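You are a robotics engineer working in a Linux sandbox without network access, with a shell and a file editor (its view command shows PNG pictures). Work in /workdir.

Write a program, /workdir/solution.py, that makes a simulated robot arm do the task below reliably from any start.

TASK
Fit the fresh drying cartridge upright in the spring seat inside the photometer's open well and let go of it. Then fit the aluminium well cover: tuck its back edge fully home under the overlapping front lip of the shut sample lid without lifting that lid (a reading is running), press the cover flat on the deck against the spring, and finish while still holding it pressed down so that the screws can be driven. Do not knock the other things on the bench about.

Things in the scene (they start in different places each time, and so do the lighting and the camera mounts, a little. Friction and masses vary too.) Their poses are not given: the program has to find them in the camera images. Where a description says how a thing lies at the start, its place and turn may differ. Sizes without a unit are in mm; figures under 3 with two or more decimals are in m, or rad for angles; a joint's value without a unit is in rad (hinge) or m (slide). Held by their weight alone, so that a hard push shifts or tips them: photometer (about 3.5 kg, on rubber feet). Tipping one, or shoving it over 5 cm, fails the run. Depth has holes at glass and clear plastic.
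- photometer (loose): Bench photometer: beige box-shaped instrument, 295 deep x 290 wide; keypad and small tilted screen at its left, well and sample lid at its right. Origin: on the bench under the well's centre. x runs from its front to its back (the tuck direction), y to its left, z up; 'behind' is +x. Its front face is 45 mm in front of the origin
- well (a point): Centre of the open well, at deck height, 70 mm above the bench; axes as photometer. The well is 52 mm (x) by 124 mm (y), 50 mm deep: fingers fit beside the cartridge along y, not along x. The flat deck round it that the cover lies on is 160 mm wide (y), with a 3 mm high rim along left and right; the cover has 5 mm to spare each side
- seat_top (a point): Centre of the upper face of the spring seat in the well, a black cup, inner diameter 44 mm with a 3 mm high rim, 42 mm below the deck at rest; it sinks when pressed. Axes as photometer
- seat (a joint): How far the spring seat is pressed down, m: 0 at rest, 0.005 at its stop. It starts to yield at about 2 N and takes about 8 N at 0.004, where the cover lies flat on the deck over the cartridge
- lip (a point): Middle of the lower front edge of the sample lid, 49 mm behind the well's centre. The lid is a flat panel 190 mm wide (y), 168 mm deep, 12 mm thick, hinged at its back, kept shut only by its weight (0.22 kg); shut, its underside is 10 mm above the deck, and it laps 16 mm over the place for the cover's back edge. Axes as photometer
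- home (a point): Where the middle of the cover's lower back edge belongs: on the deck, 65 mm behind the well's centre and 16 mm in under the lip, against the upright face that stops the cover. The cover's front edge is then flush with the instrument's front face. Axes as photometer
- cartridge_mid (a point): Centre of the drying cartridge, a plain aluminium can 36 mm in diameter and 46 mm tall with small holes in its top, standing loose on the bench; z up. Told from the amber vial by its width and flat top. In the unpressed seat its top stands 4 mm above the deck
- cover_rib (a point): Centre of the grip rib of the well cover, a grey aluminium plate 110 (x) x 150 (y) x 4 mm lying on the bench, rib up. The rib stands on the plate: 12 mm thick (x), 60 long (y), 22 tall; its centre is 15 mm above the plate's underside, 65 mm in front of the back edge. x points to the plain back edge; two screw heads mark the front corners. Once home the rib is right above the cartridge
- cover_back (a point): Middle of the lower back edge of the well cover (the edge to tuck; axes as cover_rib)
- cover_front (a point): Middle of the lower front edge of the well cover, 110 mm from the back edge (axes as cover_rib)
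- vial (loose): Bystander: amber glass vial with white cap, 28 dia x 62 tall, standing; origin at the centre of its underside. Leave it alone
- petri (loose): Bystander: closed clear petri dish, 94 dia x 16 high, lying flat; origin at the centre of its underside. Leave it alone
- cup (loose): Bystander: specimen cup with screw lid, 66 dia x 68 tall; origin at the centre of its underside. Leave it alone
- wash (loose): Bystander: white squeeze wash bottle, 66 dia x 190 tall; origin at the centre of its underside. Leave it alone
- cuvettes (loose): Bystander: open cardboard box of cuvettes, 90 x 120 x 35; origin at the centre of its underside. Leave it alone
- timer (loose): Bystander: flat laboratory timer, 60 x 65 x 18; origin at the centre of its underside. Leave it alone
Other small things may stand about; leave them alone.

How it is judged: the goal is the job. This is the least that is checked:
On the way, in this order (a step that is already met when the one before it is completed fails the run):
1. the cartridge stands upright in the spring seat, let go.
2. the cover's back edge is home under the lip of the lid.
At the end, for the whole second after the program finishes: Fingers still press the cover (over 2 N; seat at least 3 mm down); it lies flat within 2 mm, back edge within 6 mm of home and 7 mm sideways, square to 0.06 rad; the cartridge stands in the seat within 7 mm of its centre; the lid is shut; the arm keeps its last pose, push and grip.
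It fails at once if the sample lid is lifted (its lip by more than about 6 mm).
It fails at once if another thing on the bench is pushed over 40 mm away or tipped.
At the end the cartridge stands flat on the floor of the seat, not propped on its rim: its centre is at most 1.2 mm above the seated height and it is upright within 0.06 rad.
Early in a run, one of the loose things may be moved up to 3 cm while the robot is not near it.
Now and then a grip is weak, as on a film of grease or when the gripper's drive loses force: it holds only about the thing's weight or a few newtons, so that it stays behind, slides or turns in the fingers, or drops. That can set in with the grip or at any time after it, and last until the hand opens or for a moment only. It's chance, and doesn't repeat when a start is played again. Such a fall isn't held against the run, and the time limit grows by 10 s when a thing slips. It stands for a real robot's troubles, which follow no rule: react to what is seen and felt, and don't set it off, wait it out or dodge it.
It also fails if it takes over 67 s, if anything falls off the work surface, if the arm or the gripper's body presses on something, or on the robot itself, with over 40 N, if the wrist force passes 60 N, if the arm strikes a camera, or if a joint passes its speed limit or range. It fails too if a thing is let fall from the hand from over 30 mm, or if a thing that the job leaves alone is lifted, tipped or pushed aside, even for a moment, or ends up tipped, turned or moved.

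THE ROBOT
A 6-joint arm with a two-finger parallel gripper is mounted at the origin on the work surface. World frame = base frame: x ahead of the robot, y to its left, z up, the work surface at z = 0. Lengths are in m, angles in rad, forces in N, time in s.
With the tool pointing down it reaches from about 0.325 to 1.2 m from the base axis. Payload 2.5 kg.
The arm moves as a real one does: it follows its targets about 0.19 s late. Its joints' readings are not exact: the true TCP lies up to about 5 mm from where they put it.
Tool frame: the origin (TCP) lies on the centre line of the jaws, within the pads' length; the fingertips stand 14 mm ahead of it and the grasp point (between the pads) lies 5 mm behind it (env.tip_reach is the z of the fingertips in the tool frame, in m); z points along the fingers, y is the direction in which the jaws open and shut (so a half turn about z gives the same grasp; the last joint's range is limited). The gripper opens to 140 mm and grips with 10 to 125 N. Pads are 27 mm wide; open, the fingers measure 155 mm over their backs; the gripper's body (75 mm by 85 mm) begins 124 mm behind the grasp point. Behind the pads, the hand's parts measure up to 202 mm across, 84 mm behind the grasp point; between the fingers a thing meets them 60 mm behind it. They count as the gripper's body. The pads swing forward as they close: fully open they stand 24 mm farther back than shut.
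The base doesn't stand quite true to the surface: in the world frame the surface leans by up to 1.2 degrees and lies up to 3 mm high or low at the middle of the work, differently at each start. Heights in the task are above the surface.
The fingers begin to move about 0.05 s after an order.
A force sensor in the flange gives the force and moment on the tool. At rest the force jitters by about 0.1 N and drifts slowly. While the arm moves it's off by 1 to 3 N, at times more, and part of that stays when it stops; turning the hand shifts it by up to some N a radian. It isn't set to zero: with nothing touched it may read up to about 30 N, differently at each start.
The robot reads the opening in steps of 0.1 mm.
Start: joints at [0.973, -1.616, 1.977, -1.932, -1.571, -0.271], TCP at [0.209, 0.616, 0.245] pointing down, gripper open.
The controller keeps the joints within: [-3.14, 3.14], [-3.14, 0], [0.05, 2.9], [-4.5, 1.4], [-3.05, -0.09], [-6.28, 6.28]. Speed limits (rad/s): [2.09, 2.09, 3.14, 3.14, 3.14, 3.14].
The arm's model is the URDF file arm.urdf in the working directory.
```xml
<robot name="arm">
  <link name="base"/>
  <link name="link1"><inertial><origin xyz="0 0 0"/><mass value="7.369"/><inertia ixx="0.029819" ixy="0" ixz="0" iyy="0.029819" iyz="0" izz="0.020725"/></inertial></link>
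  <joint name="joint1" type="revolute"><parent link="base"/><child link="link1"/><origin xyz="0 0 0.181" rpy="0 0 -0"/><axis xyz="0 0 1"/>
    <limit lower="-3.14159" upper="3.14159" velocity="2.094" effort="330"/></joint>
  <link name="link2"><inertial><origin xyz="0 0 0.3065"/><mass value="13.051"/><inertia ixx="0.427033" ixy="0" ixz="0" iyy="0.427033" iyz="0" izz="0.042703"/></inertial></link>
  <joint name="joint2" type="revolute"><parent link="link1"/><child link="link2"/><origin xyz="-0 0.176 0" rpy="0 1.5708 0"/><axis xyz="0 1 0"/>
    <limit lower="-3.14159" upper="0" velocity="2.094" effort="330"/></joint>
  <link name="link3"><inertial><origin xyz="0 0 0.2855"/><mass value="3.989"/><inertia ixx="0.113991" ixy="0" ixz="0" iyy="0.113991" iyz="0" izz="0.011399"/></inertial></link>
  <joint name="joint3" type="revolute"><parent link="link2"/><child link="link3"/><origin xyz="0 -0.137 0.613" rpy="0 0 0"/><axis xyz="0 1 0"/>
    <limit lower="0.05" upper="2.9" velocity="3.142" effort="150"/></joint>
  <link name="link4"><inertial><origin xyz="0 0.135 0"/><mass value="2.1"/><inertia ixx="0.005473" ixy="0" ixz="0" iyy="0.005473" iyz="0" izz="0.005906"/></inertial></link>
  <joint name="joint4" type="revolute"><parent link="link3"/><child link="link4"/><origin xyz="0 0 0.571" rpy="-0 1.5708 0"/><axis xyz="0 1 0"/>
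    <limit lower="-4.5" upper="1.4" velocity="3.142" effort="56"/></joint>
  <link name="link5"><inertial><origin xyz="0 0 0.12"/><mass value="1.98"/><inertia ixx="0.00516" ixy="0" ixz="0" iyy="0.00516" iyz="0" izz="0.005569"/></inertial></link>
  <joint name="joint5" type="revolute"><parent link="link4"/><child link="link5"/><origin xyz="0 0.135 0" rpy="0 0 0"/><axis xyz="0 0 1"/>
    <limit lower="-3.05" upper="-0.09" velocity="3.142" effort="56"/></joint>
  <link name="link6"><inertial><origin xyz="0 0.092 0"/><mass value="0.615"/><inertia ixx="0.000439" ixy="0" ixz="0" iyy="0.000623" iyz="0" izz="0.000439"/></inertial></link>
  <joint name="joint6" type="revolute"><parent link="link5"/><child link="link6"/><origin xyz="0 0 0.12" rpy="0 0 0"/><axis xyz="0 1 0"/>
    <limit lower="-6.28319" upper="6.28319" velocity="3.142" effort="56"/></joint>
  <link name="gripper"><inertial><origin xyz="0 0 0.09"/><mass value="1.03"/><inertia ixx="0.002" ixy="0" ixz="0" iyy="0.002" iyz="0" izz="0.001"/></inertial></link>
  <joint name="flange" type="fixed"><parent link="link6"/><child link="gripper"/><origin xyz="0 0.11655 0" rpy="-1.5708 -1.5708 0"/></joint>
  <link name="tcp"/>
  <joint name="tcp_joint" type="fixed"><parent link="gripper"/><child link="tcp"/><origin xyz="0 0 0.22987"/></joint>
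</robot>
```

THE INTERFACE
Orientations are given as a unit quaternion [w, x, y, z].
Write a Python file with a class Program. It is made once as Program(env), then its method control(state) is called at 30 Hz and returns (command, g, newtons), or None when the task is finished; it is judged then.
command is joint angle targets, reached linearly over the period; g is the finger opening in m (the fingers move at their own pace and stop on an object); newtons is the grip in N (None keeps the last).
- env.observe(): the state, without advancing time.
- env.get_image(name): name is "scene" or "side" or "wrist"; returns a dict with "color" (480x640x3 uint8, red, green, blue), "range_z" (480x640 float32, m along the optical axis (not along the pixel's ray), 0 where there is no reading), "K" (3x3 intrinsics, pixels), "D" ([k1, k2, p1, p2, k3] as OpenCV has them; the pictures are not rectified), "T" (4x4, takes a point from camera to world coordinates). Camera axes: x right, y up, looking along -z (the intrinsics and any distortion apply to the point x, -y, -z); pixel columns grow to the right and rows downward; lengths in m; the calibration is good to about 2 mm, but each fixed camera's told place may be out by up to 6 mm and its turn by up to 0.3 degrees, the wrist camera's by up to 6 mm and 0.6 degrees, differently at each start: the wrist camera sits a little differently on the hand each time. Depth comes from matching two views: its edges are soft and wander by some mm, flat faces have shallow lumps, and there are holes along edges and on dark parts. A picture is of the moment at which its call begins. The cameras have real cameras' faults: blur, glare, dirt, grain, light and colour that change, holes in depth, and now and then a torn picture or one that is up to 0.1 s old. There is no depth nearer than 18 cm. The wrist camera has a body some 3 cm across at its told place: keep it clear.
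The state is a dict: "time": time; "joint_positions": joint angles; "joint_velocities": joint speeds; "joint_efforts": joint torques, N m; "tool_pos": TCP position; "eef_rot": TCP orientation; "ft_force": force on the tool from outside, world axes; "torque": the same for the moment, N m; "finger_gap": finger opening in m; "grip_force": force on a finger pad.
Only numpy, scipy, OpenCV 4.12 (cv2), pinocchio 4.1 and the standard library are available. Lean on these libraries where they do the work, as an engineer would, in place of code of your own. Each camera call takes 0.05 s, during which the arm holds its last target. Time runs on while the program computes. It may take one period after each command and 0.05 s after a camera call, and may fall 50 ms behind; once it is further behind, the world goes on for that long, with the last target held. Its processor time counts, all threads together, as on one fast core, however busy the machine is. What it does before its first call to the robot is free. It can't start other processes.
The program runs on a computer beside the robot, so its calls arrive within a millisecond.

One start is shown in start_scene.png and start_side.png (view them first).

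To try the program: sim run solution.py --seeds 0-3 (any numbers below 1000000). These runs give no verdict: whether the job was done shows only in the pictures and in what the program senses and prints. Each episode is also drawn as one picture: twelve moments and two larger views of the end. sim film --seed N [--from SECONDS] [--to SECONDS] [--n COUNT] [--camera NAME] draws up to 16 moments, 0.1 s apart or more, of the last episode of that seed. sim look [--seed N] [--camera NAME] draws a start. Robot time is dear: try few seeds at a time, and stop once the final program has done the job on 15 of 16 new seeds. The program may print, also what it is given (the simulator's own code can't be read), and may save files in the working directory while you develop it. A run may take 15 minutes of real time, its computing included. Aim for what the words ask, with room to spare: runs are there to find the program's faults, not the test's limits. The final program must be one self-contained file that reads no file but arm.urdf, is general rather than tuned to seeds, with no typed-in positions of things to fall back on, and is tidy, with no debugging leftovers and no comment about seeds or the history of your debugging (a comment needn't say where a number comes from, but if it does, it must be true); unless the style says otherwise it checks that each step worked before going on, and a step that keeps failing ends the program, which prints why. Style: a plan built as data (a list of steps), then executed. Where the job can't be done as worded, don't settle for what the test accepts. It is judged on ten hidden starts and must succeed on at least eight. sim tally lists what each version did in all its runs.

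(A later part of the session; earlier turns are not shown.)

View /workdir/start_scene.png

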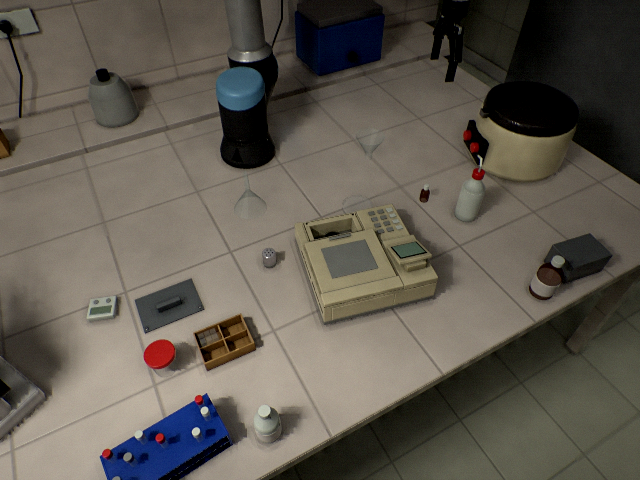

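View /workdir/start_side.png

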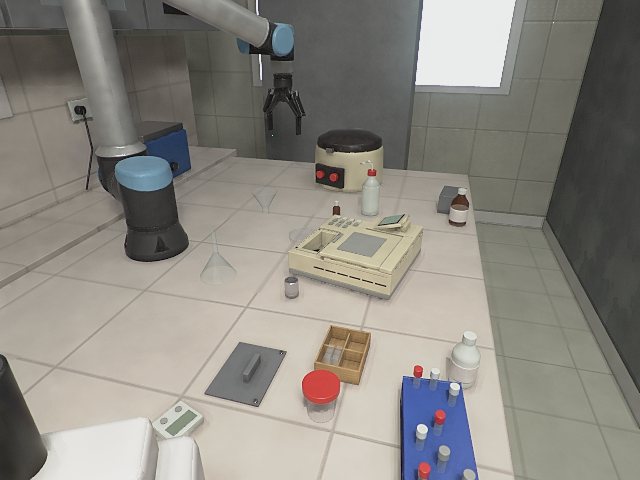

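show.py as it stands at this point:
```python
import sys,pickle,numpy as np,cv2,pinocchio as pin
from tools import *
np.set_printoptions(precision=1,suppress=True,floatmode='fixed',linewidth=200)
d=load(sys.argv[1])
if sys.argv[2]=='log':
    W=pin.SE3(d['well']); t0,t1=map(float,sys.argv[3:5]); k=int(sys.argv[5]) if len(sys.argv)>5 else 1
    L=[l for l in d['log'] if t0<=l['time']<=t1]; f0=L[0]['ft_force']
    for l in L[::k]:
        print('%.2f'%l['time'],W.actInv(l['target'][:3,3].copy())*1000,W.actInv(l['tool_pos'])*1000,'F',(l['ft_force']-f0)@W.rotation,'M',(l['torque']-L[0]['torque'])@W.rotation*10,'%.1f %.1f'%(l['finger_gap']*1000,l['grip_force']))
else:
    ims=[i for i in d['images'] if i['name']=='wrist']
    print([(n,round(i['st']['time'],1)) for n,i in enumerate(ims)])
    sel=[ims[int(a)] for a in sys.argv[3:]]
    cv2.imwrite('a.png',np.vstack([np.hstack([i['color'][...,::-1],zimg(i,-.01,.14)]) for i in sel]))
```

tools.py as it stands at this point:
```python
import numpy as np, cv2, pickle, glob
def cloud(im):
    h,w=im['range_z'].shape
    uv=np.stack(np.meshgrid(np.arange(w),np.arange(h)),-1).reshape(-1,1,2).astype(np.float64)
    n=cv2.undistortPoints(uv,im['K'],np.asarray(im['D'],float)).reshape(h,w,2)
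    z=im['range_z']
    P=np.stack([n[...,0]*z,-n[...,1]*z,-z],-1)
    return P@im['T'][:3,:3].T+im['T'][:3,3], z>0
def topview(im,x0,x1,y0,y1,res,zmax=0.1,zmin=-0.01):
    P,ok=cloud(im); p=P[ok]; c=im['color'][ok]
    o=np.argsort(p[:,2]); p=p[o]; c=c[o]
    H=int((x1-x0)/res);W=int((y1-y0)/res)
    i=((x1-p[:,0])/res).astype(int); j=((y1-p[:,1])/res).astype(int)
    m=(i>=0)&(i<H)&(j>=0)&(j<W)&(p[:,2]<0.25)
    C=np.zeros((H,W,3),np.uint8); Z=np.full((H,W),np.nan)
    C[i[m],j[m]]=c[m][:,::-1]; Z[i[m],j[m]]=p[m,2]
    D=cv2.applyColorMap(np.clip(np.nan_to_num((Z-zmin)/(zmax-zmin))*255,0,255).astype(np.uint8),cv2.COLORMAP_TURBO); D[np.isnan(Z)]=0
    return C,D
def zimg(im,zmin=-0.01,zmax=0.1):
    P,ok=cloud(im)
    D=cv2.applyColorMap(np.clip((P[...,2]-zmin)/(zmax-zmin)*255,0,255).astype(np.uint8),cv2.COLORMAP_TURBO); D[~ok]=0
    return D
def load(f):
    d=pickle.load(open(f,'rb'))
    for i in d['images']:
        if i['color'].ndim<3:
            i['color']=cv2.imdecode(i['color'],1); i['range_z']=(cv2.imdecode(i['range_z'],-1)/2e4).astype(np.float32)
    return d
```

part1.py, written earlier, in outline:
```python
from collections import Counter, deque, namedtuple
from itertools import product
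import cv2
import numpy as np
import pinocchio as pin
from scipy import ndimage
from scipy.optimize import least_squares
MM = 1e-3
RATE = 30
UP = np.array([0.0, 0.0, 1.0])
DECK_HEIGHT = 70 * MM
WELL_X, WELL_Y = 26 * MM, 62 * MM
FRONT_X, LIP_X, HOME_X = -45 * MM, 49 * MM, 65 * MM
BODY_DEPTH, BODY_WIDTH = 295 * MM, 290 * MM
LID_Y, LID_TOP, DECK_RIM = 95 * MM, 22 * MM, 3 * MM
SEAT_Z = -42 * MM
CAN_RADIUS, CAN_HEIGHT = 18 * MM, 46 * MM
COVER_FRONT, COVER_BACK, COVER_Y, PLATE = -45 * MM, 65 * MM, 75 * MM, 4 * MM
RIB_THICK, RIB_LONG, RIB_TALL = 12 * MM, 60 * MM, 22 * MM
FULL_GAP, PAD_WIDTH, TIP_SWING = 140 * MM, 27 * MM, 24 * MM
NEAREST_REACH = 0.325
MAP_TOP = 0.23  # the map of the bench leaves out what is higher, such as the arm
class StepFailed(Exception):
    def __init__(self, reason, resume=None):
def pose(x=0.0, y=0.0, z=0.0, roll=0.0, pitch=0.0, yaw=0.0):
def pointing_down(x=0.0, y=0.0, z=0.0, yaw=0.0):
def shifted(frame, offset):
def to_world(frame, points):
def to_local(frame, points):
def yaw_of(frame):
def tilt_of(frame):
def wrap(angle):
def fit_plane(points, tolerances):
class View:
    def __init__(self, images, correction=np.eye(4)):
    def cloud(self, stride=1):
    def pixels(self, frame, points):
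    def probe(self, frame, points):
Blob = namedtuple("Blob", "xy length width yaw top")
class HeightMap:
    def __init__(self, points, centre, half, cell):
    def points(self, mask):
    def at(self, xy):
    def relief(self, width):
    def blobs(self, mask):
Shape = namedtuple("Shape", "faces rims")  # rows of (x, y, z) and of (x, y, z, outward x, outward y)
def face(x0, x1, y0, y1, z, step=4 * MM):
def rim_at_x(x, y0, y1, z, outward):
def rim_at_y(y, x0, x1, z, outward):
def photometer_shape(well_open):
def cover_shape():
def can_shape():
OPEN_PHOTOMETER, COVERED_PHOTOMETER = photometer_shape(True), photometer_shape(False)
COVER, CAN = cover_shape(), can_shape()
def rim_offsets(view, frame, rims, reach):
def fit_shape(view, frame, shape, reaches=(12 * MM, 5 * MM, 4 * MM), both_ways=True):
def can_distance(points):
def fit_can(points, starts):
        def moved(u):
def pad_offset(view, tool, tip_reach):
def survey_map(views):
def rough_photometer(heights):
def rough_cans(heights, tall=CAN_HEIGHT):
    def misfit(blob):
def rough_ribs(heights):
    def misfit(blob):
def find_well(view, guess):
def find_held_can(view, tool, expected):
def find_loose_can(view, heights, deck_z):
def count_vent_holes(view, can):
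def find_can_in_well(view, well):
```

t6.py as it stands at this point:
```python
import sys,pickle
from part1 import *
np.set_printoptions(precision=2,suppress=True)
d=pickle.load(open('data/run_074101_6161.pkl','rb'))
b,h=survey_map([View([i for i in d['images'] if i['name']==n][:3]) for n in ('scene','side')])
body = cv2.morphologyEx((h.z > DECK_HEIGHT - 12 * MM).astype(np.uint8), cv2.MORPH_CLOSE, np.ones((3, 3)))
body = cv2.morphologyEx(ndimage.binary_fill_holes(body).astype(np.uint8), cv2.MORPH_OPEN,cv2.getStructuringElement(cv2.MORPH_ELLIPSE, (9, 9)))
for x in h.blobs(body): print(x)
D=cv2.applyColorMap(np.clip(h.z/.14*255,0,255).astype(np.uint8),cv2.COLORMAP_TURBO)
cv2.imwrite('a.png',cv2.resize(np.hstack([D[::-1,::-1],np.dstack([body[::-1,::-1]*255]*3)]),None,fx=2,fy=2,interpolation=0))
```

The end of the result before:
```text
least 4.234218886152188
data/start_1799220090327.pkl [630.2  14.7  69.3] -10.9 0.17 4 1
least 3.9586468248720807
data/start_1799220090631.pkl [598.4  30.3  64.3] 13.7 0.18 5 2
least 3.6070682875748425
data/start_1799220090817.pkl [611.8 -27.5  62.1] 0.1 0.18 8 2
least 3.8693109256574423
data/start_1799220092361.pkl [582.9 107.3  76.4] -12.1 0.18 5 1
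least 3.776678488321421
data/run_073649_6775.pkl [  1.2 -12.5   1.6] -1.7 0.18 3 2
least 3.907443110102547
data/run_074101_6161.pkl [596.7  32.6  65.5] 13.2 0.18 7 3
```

```bash
cd /workdir; cat > go.sh <<'E'
cat part1.py part2.py part3.py devtail.py $2 > dev.py; sim run dev.py --seeds $1 | grep -v -E '^ +[0-9.]+ s  (calib|survey|see that)|drawn, picture|printed:'
E
bash go.sh 1; bash go.sh 6-10
```

```text
seed 1: ran (34.84 s, 0.41 s of it while the program computed)
  peaks (forces smoothed over 0.04 s; joint_speed as a share of its limit): {'wrist_N': 18.3, 'joint_speed': 0.67}
      0.7 s  find the cartridge
      3.3 s  pick up the cartridge
      5.1 s  carry the cartridge
               [dev] can grasp [  0.31   -0.415 -11.517] 0.007
      8.2 s  seat the cartridge
     12.1 s  check the cartridge
             cartridge 1.2 mm off centre, -0.1 mm high, leaning 0.005 rad
     13.5 s  find the cover
     15.5 s  pick up the cover
     22.0 s  carry the cover
               [dev] well [-2.085  0.177 -0.169] in hand [-1.082 -0.265 -0.124] [0.    0.003 0.006] edge [33.051 -0.343 39.56 ]
     25.1 s  tuck the cover
               [dev] well [ 1.02  -1.229 -0.33 ] in hand [ 0.93   0.279 -0.077] [0.001 0.002 0.001] edge [37.762  1.615  5.675]
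               [dev] well [ 0.1   -0.297  0.746] in hand [0.147 0.256 0.015] [-0.001 -0.     0.008] edge [66.005  1.26   0.813]
     29.9 s  press the cover
     32.6 s  check the cover
               [dev] well [ 0.63  -0.171 -0.298] in hand [-1.419  0.63   0.047] [ 0.001  0.006 -0.01 ] edge [64.226 -0.033 -0.354]
             cover 0.8 mm short of home, -0.0 mm aside, turned -0.011 rad, -0.1 mm over the deck, push 19 N
     33.4 s  Done: the cover is home and held down.
    t_end 33.4 data/run_075008_6161.pkl
1 run
seed 6: ran (38.49 s, 0.44 s of it while the program computed)
  peaks (forces smoothed over 0.04 s; joint_speed as a share of its limit): {'wrist_N': 19.77, 'joint_speed': 0.63}
      0.7 s  find the cartridge
      3.1 s  pick up the cartridge
      5.1 s  carry the cartridge
      5.6 s    failed: the thing slipped out of the fingers
      6.6 s  find the cartridge
      8.2 s  pick up the cartridge
     10.7 s  carry the cartridge
               [dev] can grasp [  2.324  -0.009 -11.198] 0.001
     14.2 s  seat the cartridge
     18.1 s  check the cartridge
             cartridge 1.5 mm off centre, -0.1 mm high, leaning 0.004 rad
     19.5 s  find the cover
     21.4 s  pick up the cover
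     26.5 s  carry the cover
               [dev] well [-1.181 -1.466 -0.49 ] in hand [-0.479  0.39  -0.036] [-0.     0.002 -0.007] edge [32.849  1.07  40.312]
     28.9 s  tuck the cover
               [dev] well [-0.372  0.145 -0.223] in hand [ 0.871  0.286 -0.037] [ 0.    -0.001  0.006] edge [39.145  0.509  5.841]
               [dev] well [ 0.061 -0.538  0.633] in hand [0.172 0.294 0.009] [-0.    -0.    -0.002] edge [65.694  1.104  0.8  ]
     33.7 s  press the cover
     36.2 s  check the cover
               [dev] well [ 0.472  0.088 -0.033] in hand [-1.094  0.33   0.019] [0.001 0.01  0.   ] edge [64.542  0.206 -0.424]
             cover 0.5 mm short of home, 0.2 mm aside, turned 0.001 rad, -0.1 mm over the deck, push 20 N
     37.0 s  Done: the cover is home and held down.
    t_end 37.0 data/run_075148_1360.pkl
seed 7: ran (36.18 s, 0.54 s of it while the program computed)
  peaks (forces smoothed over 0.04 s; joint_speed as a share of its limit): {'wrist_N': 15.95, 'joint_speed': 0.7}
      0.8 s  find the cartridge
      4.4 s  pick up the cartridge
      6.3 s  carry the cartridge
               [dev] can grasp [ -0.706  -0.248 -11.559] 0.003
      8.8 s  seat the cartridge
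     12.6 s  check the cartridge
             cartridge 0.5 mm off centre, -0.0 mm high, leaning 0.012 rad
     14.0 s  find the cover
     16.7 s  pick up the cover
     23.2 s  carry the cover
               [dev] well [0. 0. 0.] in hand [-1.178  0.027 -0.215] [0.001 0.001 0.007] edge [30.663  0.469 39.563]
     27.2 s  tuck the cover
               [dev] well [-0.399 -0.946 -0.583] in hand [0.598 0.234 0.081] [-0.002 -0.     0.001] edge [39.003  0.963  5.722]
               [dev] well [-0.185 -0.472  0.732] in hand [ 0.19   0.369 -0.02 ] [ 0.001 -0.     0.01 ] edge [65.56   1.485  0.757]
     31.9 s  press the cover
     34.3 s  check the cover
               [dev] well [ 0.485 -0.102 -0.004] in hand [-0.796  0.314  0.035] [ 0.002  0.008 -0.006] edge [64.457  0.091 -0.437]
             cover 0.5 mm short of home, 0.1 mm aside, turned -0.007 rad, -0.2 mm over the deck, push 16 N
     34.7 s  Done: the cover is home and held down.
    t_end 34.7 data/run_075131_7436.pkl
seed 8: ran (60.76 s, 1.02 s of it while the program computed)
  peaks (forces smoothed over 0.04 s; joint_speed as a share of its limit): {'wrist_N': 2.02, 'joint_speed': 0.74}
      0.7 s  find the cartridge
     12.9 s    failed: the cartridge is not to be seen
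     14.6 s  find the cartridge
     28.4 s    failed: the cartridge is not to be seen
     30.1 s  find the cartridge
     40.9 s    failed: the cartridge is not to be seen
     42.6 s  find the cartridge
     46.8 s    failed: the cartridge lies on its side
     46.8 s    recovery failed: there is no room for the hand round the lying cartridge
     47.6 s  find the cartridge
     50.2 s    failed: the cartridge lies on its side
     52.2 s    recovery failed: the cartridge has rolled away
     53.0 s  find the cartridge
     55.2 s    failed: the cartridge lies on its side
     55.2 s    recovery failed: there is no room for the hand round the lying cartridge
     56.0 s  find the cartridge
     58.8 s    failed: the cartridge is not to be seen
     58.8 s  Giving up: could not find the cartridge, because the cartridge is not to be seen.
    t_end 58.8 data/run_075236_3742.pkl
seed 9: ran (34.54 s, 0.44 s of it while the program computed)
  peaks (forces smoothed over 0.04 s; joint_speed as a share of its limit): {'wrist_N': 18.98, 'joint_speed': 0.7}
      0.7 s  find the cartridge
      3.5 s  pick up the cartridge
      5.5 s  carry the cartridge
               [dev] can grasp [ 0.179 -0.562 -9.62 ] 0.018
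      8.1 s  seat the cartridge
     11.8 s  check the cartridge
             cartridge 2.0 mm off centre, -0.0 mm high, leaning 0.012 rad
     13.2 s  find the cover
     15.4 s  pick up the cover
     22.0 s  carry the cover
               [dev] well [-1.    -0.51  -0.274] in hand [-0.469 -1.297 -0.083] [0.002 0.    0.   ] edge [32.407 -0.513 40.019]
     24.8 s  tuck the cover
               [dev] well [-0.448  0.216 -0.609] in hand [0.676 0.232 0.007] [0.    0.001 0.   ] edge [39.053 -0.01   6.01 ]
               [dev] well [-0.238 -0.117  0.941] in hand [ 0.164  0.229 -0.012] [-0.    -0.001  0.007] edge [66.133  1.175  0.817]
     29.6 s  press the cover
     32.3 s  check the cover
               [dev] well [ 0.95  -0.506 -0.157] in hand [-2.044  0.858  0.074] [ 0.002  0.008 -0.01 ] edge [63.562  0.265 -0.476]
             cover 1.4 mm short of home, 0.3 mm aside, turned -0.015 rad, -0.1 mm over the deck, push 19 N
     33.0 s  Done: the cover is home and held down.
    t_end 33.0 data/run_075127_5897.pkl
seed 10: ran (34.51 s, 0.38 s of it while the program computed)
  peaks (forces smoothed over 0.04 s; joint_speed as a share of its limit): {'wrist_N': 21.51, 'joint_speed': 0.63}
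      0.6 s  find the cartridge
      3.1 s  pick up the cartridge
      5.0 s  carry the cartridge
               [dev] can grasp [  1.095  -0.823 -11.716] 0.019
      8.4 s  seat the cartridge
     12.2 s  check the cartridge
             cartridge 1.4 mm off centre, -0.1 mm high, leaning 0.006 rad
     13.7 s  find the cover
     15.7 s  pick up the cover
     21.9 s  carry the cover
               [dev] well [-2.572  0.142 -0.401] in hand [-0.54  -0.611  0.138] [-0.     0.004 -0.001] edge [33.853 -1.205 40.567]
     24.7 s  tuck the cover
               [dev] well [ 0.979 -1.289 -0.173] in hand [0.693 0.292 0.013] [-0.    -0.     0.001] edge [37.633  1.622  5.826]
               [dev] well [ 0.033 -0.358  0.97 ] in hand [ 0.161  0.272 -0.024] [ 0.001  0.001 -0.002] edge [65.586  0.751  0.456]
     29.5 s  press the cover
     32.2 s  check the cover
               [dev] well [ 0.27   0.798 -0.335] in hand [-1.739  0.474  0.042] [0.004 0.009 0.003] edge [64.091  0.528 -0.61 ]
             cover 0.9 mm short of home, 0.5 mm aside, turned 0.015 rad, -0.2 mm over the deck, push 21 N
     33.0 s  Done: the cover is home and held down.
    t_end 33.0 data/run_075235_7811.pkl
5 run
```

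```bash
cd /workdir; python3 show.py data/run_075236_3742.pkl im 3 9 15 | cut -c1-600; python3 show.py data/run_075148_1360.pkl log 4.8 6.2; cat > t6.py <<'E'
import sys
from tools import *
from part1 import *
np.set_printoptions(precision=2,suppress=True)
d=load(sys.argv[1])
b,h=survey_map([View([i for i in d['images'] if i['name']==n][:3]) for n in ('scene','side')])
print(np.array(rough_cans(h)))
D=cv2.applyColorMap(np.clip(h.z/.08*255,0,255).astype(np.uint8),cv2.COLORMAP_TURBO)
I=[i for i in d['images'] if i['name']=='scene'][0]
cv2.imwrite('b.png',np.hstack([cv2.resize(D[::-1,::-1][70:310],None,fx=2,fy=2,interpolation=0),I['color'][...,::-1]]))
E
python3 t6.py data/run_075236_3742.pkl
```

View /workdir/a.png

View /workdir/b.png

```text
[(0, 0.0), (1, 0.1), (2, 0.2), (3, 4.3), (4, 4.3), (5, 4.3), (6, 4.5), (7, 4.5), (8, 4.5), (9, 8.1), (10, 8.1), (11, 8.1), (12, 8.3), (13, 8.3), (14, 8.3), (15, 11.0), (16, 11.0), (17, 11.0), (18, 12.5), (19, 12.5), (20, 12.5), (21, 12.7), (22, 12.7), (23, 12.7), (24, 18.9), (25, 18.9), (26, 18.9), (27, 19.1), (28, 19.1), (29, 19.1), (30, 21.6), (31, 21.6), (32, 21.6), (33, 21.8), (34, 21.8), (35, 21.8), (36, 24.2), (37, 24.2), (38, 24.2), (39, 24.4), (40, 24.4), (41, 24.4), (42, 28.0), (43, 28.0), (44, 28.0), (45, 28.2), (46, 28.2), (47, 28.2), (48, 34.0), (49, 34.0), (50, 34.0), (51, 34.2), 
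4.81 [-258.1  412.1  -32.3] [-258.1  412.1  -32.2] F [0.0 0.0 0.0] M [0.0 0.0 0.0] 58.0 0.0
4.84 [-258.1  412.1  -32.3] [-258.1  412.1  -32.2] F [ 0.1  0.0 -0.1] M [-0.0 -0.0 -0.0] 55.7 0.0
4.88 [-258.1  412.1  -32.3] [-258.1  412.1  -32.2] F [ 0.0  0.3 -0.1] M [0.1 0.1 0.1] 48.1 0.0
4.91 [-258.1  412.1  -32.3] [-258.1  412.1  -32.2] F [ 0.1  0.3 -0.0] M [0.2 0.2 0.0] 39.9 0.0
4.94 [-258.1  412.1  -32.3] [-258.0  412.1  -32.1] F [-3.8 -2.4 17.5] M [-8.7 13.9  0.1] 33.2 48.8
4.97 [-258.1  412.1  -32.3] [-257.7  412.3  -31.9] F [-0.4  0.2  3.0] M [-0.3  1.4  0.1] 33.2 49.5
5.01 [-258.1  412.1  -32.3] [-257.7  412.3  -31.9] F [-0.3  0.4  5.3] M [-0.1  1.0 -0.1] 33.2 49.7
5.04 [-258.1  412.1  -32.3] [-257.7  412.3  -31.9] F [-0.5  0.3  5.2] M [-0.1  1.5 -0.0] 33.2 49.7
5.08 [-258.1  412.1  -32.2] [-257.7  412.3  -31.9] F [-0.4  0.2  5.4] M [-0.2  1.7  0.1] 33.2 49.7
5.11 [-258.1  412.1  -31.8] [-257.7  412.3  -31.9] F [0.5 0.3 0.5] M [ 0.4 -0.6 -0.1] 33.2 49.3
5.14 [-258.1  412.1  -30.9] [-257.8  412.3  -32.0] F [-0.0  0.5  4.1] M [ 0.9 -0.6  0.1] 33.2 49.6
5.17 [-258.1  412.1  -29.2] [-257.8  412.3  -32.0] F [ 0.3  0.1 -0.1] M [ 0.0 -0.5 -0.1] 33.8 37.7
5.21 [-258.2  412.1  -26.7] [-258.0  412.2  -32.0] F [-0.4  0.1 -0.3] M [-0.2  0.5  0.1] 35.1 10.2
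5.24 [-258.2  412.0  -23.2] [-258.1  412.1  -31.9] F [-0.3 -0.2 -1.2] M [-0.1  0.1 -0.0] 35.2 7.0
5.28 [-258.3  412.0  -18.8] [-258.2  412.0  -31.5] F [ 0.2  0.3 -1.4] M [ 0.1  0.1 -0.1] 35.2 6.0
5.31 [-258.3  412.0  -13.6] [-258.3  412.0  -30.7] F [ 0.0  0.6 -1.7] M [ 0.2  0.1 -0.1] 35.2 5.7
5.34 [-258.4  412.0   -7.6] [-258.3  412.0  -29.4] F [ 0.3  0.8 -2.3] M [ 0.4  0.0 -0.1] 35.2 5.6
5.38 [-258.4  411.9   -1.0] [-258.4  411.9  -27.5] F [ 0.8  0.6 -2.0] M [ 0.2  0.1 -0.2] 35.2 5.3
5.41 [-258.5  411.9    6.2] [-258.4  411.9  -24.9] F [ 1.0  0.7 -2.1] M [ 0.2 -0.2 -0.2] 35.2 5.0
5.44 [-258.6  411.9   13.7] [-258.5  411.9  -21.6] F [ 1.1  0.9 -1.8] M [ 0.1 -0.1 -0.1] 35.2 4.6
5.47 [-258.7  411.8   21.3] [-258.5  411.9  -17.6] F [ 1.3 -0.2 -1.2] M [-0.3  0.1  0.0] 35.2 4.1
5.51 [-258.8  411.8   29.0] [-258.5  411.9  -12.9] F [ 0.9  0.4 -0.3] M [-0.1  0.1 -0.2] 35.2 3.3
5.54 [-258.8  411.7   36.5] [-258.4  411.9   -7.6] F [ 0.7 -0.4  0.1] M [-0.4 -0.1  0.1] 35.0 2.7
5.58 [-258.8  411.7   36.5] [-258.4  411.9   -1.7] F [ 1.0 -0.3  0.2] M [-0.1  0.0  0.1] 23.0 0.0
5.61 [-258.8  411.7   36.5] [-258.3  412.0    4.7] F [ 0.1  0.4 -0.2] M [-0.0 -0.2 -0.1] 9.4 0.0
5.64 [-258.8  411.7   36.5] [-258.2  412.0   11.2] F [0.4 1.3 0.6] M [ 0.0 -0.3 -0.1] 5.7 0.0
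5.67 [-258.8  411.7   36.5] [-258.1  412.1   17.2] F [0.7 1.1 2.5] M [ 0.2 -0.3 -0.2] 13.3 0.0
5.71 [-258.8  411.7   36.5] [-258.0  412.2   22.2] F [0.4 0.8 1.6] M [ 0.2 -0.2 -0.2] 21.5 0.0
5.74 [-258.8  411.7   36.5] [-258.0  412.2   26.1] F [-0.4  0.8  1.8] M [ 0.1  0.0 -0.1] 29.9 0.0
5.78 [-258.8  411.7   36.5] [-258.1  412.1   29.0] F [-0.5 -0.1  1.1] M [ 0.2 -0.1  0.1] 38.2 0.0
5.81 [-258.8  411.7   36.5] [-258.2  412.1   31.1] F [-0.3  0.0  1.0] M [ 0.0 -0.2  0.1] 46.5 0.0
5.84 [-258.8  411.7   36.5] [-258.3  412.0   32.6] F [0.2 0.2 0.3] M [ 0.0 -0.1  0.0] 54.9 0.0
5.88 [-258.8  411.7   36.5] [-258.4  412.0   33.8] F [0.8 0.6 0.1] M [ 0.0 -0.2 -0.0] 57.7 0.0
5.91 [-258.8  411.7   36.5] [-258.5  411.9   34.5] F [ 0.5  0.5 -0.0] M [ 0.0 -0.2 -0.1] 58.0 0.0
5.94 [-258.8  411.7   36.5] [-258.6  411.9   35.1] F [ 0.2  0.6 -0.0] M [ 0.1 -0.2  0.0] 58.0 0.0
5.97 [-258.8  411.7   36.5] [-258.7  411.8   35.5] F [ 0.3  0.9 -0.3] M [ 0.3 -0.2 -0.2] 58.0 0.0
6.01 [-258.8  411.7   36.5] [-258.7  411.8   35.8] F [ 0.2  0.6 -0.6] M [ 0.1 -0.1 -0.2] 58.0 0.0
6.04 [-258.8  411.7   37.0] [-258.7  411.8   36.0] F [ 0.4  0.7 -0.6] M [ 0.2 -0.2 -0.4] 58.0 0.0
6.08 [-258.8  411.7   38.2] [-258.8  411.8   36.1] F [ 0.2  0.9 -0.2] M [ 0.3 -0.3 -0.3] 58.0 0.0
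6.11 [-258.8  411.7   40.3] [-258.8  411.8   36.2] F [ 0.0  0.7 -0.2] M [ 0.2 -0.1 -0.2] 58.0 0.0
6.14 [-258.8  411.7   43.3] [-258.8  411.7   36.4] F [ 0.5  0.9 -0.6] M [ 0.1 -0.2 -0.1] 58.0 0.0
6.17 [-258.8  411.7   47.1] [-258.9  411.7   36.7] F [ 0.5  0.7 -0.9] M [ 0.2 -0.2 -0.1] 58.0 0.0
[[ 0.45 -0.12  0.05]
 [ 0.28  0.76  0.05]
 [ 0.51  0.57  0.05]
 [ 0.68 -0.39  0.05]]
```

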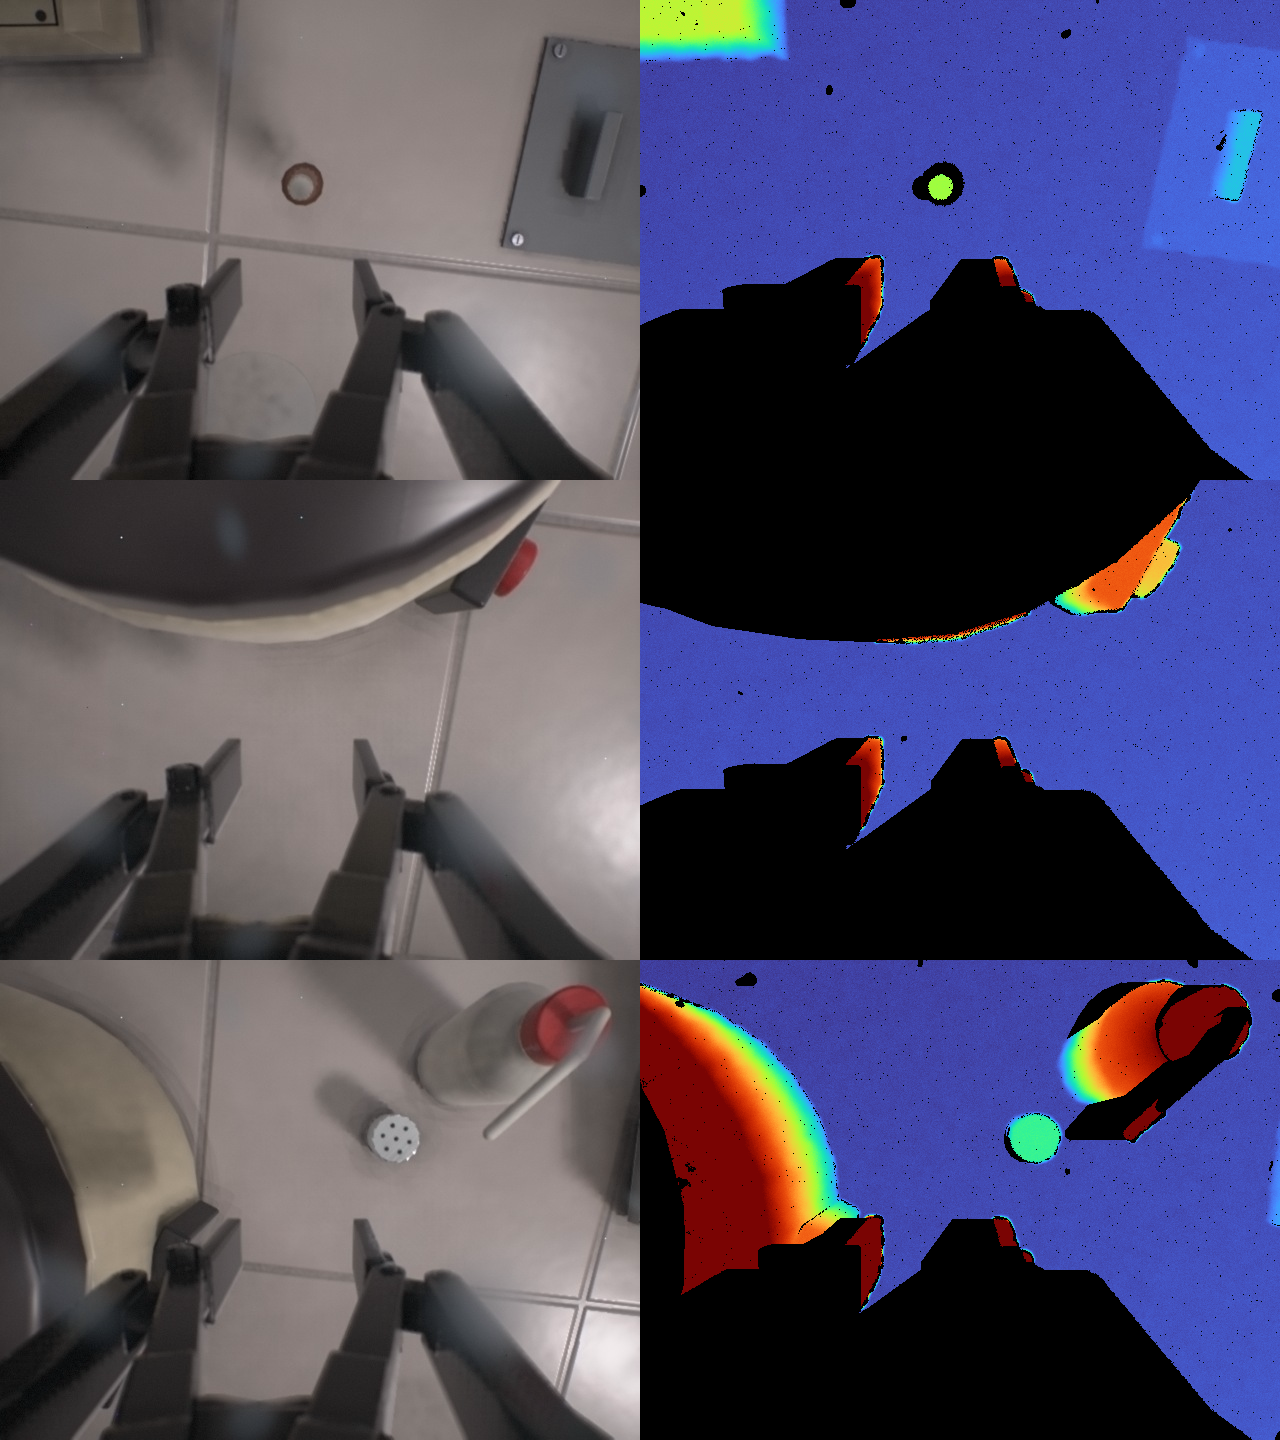

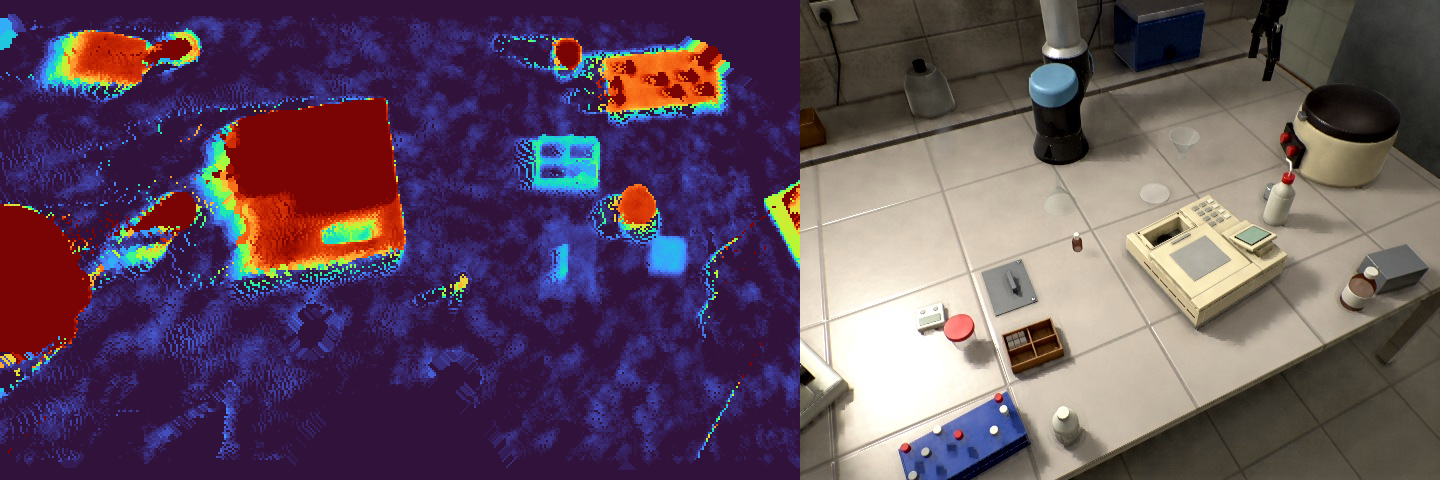

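```bash
cd /workdir; cat > t7.py <<'E'
import sys
from tools import *
from part1 import *
np.set_printoptions(precision=3,suppress=True)
d=load('data/run_075236_3742.pkl'); ims=[i for i in d['images'] if i['name']=='wrist']
out=[]
for k in range(3,len(ims),3):
    v=View(ims[k:k+3],d['corr']); tp=ims[k]['st']['tool_pos']; p=v.cloud(2); p=p[np.linalg.norm(p-tp,axis=1)>.05]
    c=find_loose_can(v,HeightMap(p,tp,.24,.002),.07)
    print(k,round(ims[k]['st']['time'],1),tp,None if c is None else (c.translation,round(tilt_of(c),2)))
    if k==15:
        q=v.cloud()-c.translation+[0,0,.046]; q=q[np.hypot(q[:,0],q[:,1])<.12]
        for z in range(20,220,15):
            m=q[(q[:,2]>z/1e3)&(q[:,2]<(z+15)/1e3)&(np.hypot(q[:,0],q[:,1])>.025)&(q[:,0]>-.03)]
            if len(m)>3: i=np.argsort(np.hypot(m[:,0],m[:,1]))[2]; print('   z',z,m[i],np.hypot(*m[i,:2]).round(3))
E
python3 t7.py;  python3 show.py data/run_075236_3742.pkl im 18 90 105 >/dev/null
```

View /workdir/a.png

```text
3 4.3 [ 0.41  -0.126  0.118] None
6 4.5 [ 0.41  -0.126  0.118] None
9 8.1 [0.236 0.759 0.115] None
12 8.3 [0.236 0.759 0.115] None
15 11.0 [0.474 0.562 0.161] (array([0.529, 0.501, 0.045]), np.float64(0.01))
   z 20 [ 0.006 -0.025  0.02 ] 0.026
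   z 35 [ 0.039 -0.028  0.045] 0.048
   z 50 [ 0.04  -0.027  0.05 ] 0.048
   z 65 [ 0.039 -0.028  0.079] 0.048
   z 80 [ 0.039 -0.028  0.092] 0.048
   z 95 [ 0.037 -0.031  0.105] 0.048
   z 110 [ 0.04  -0.028  0.11 ] 0.049
   z 125 [ 0.045 -0.04   0.126] 0.06
   z 140 [ 0.014 -0.032  0.152] 0.035
   z 155 [ 0.011 -0.025  0.16 ] 0.027
   z 170 [ 0.016 -0.019  0.18 ] 0.025
18 12.5 [0.49  0.497 0.121] None
21 12.7 [0.49  0.497 0.121] None
24 18.9 [ 0.867 -0.416  0.127] (array([ 0.898, -0.293,  0.09 ]), np.float64(1.58))
27 19.1 [ 0.867 -0.416  0.127] (array([ 0.897, -0.293,  0.091]), np.float64(1.58))
30 21.6 [ 0.415 -0.127  0.118] None
33 21.8 [ 0.415 -0.127  0.118] None
36 24.2 [ 0.38  -0.629  0.125] None
39 24.4 [ 0.38  -0.63   0.125] None
42 28.0 [0.419 0.251 0.116] None
45 28.2 [0.419 0.251 0.116] None
48 34.0 [ 0.433 -0.628  0.145] None
51 34.2 [ 0.433 -0.628  0.145] None
54 36.7 [ 0.412 -0.126  0.118] None
57 36.9 [ 0.412 -0.126  0.118] None
60 37.9 [ 0.398 -0.099  0.118] None
63 38.1 [ 0.398 -0.099  0.118] None
66 40.6 [ 0.827 -0.379  0.128] (array([ 0.926, -0.292,  0.09 ]), np.float64(1.59))
69 40.7 [ 0.827 -0.379  0.128] (array([ 0.923, -0.291,  0.091]), np.float64(1.58))
72 44.5 [ 0.87  -0.417  0.169] (array([ 0.924, -0.323,  0.091]), np.float64(1.57))
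75 46.6 [ 0.88  -0.337  0.251] (array([ 0.912, -0.289,  0.09 ]), np.float64(1.58))
78 48.8 [ 0.84  -0.343  0.251] (array([ 0.891, -0.297,  0.09 ]), np.float64(1.6))
81 50.0 [ 0.872 -0.295  0.251] (array([ 0.9  , -0.293,  0.088]), np.float64(1.63))
84 51.9 [ 0.915 -0.327  0.251] (array([ 0.919, -0.289,  0.091]), np.float64(1.58))
87 52.1 [ 0.915 -0.327  0.251] None
90 55.0 [ 0.875 -0.333  0.251] (array([ 0.903, -0.292,  0.09 ]), np.float64(1.58))
93 57.3 [ 0.835 -0.339  0.251] (array([ 0.917, -0.29 ,  0.091]), np.float64(1.56))
96 58.4 [ 0.883 -0.296  0.251] None
99 58.6 [ 0.883 -0.296  0.251] None
Traceback (most recent call last):
  File "/workdir/show.py", line 13, in <module>
    sel=[ims[int(a)] for a in sys.argv[3:]]
         ~~~^^^^^^^^
IndexError: list index out of range
```

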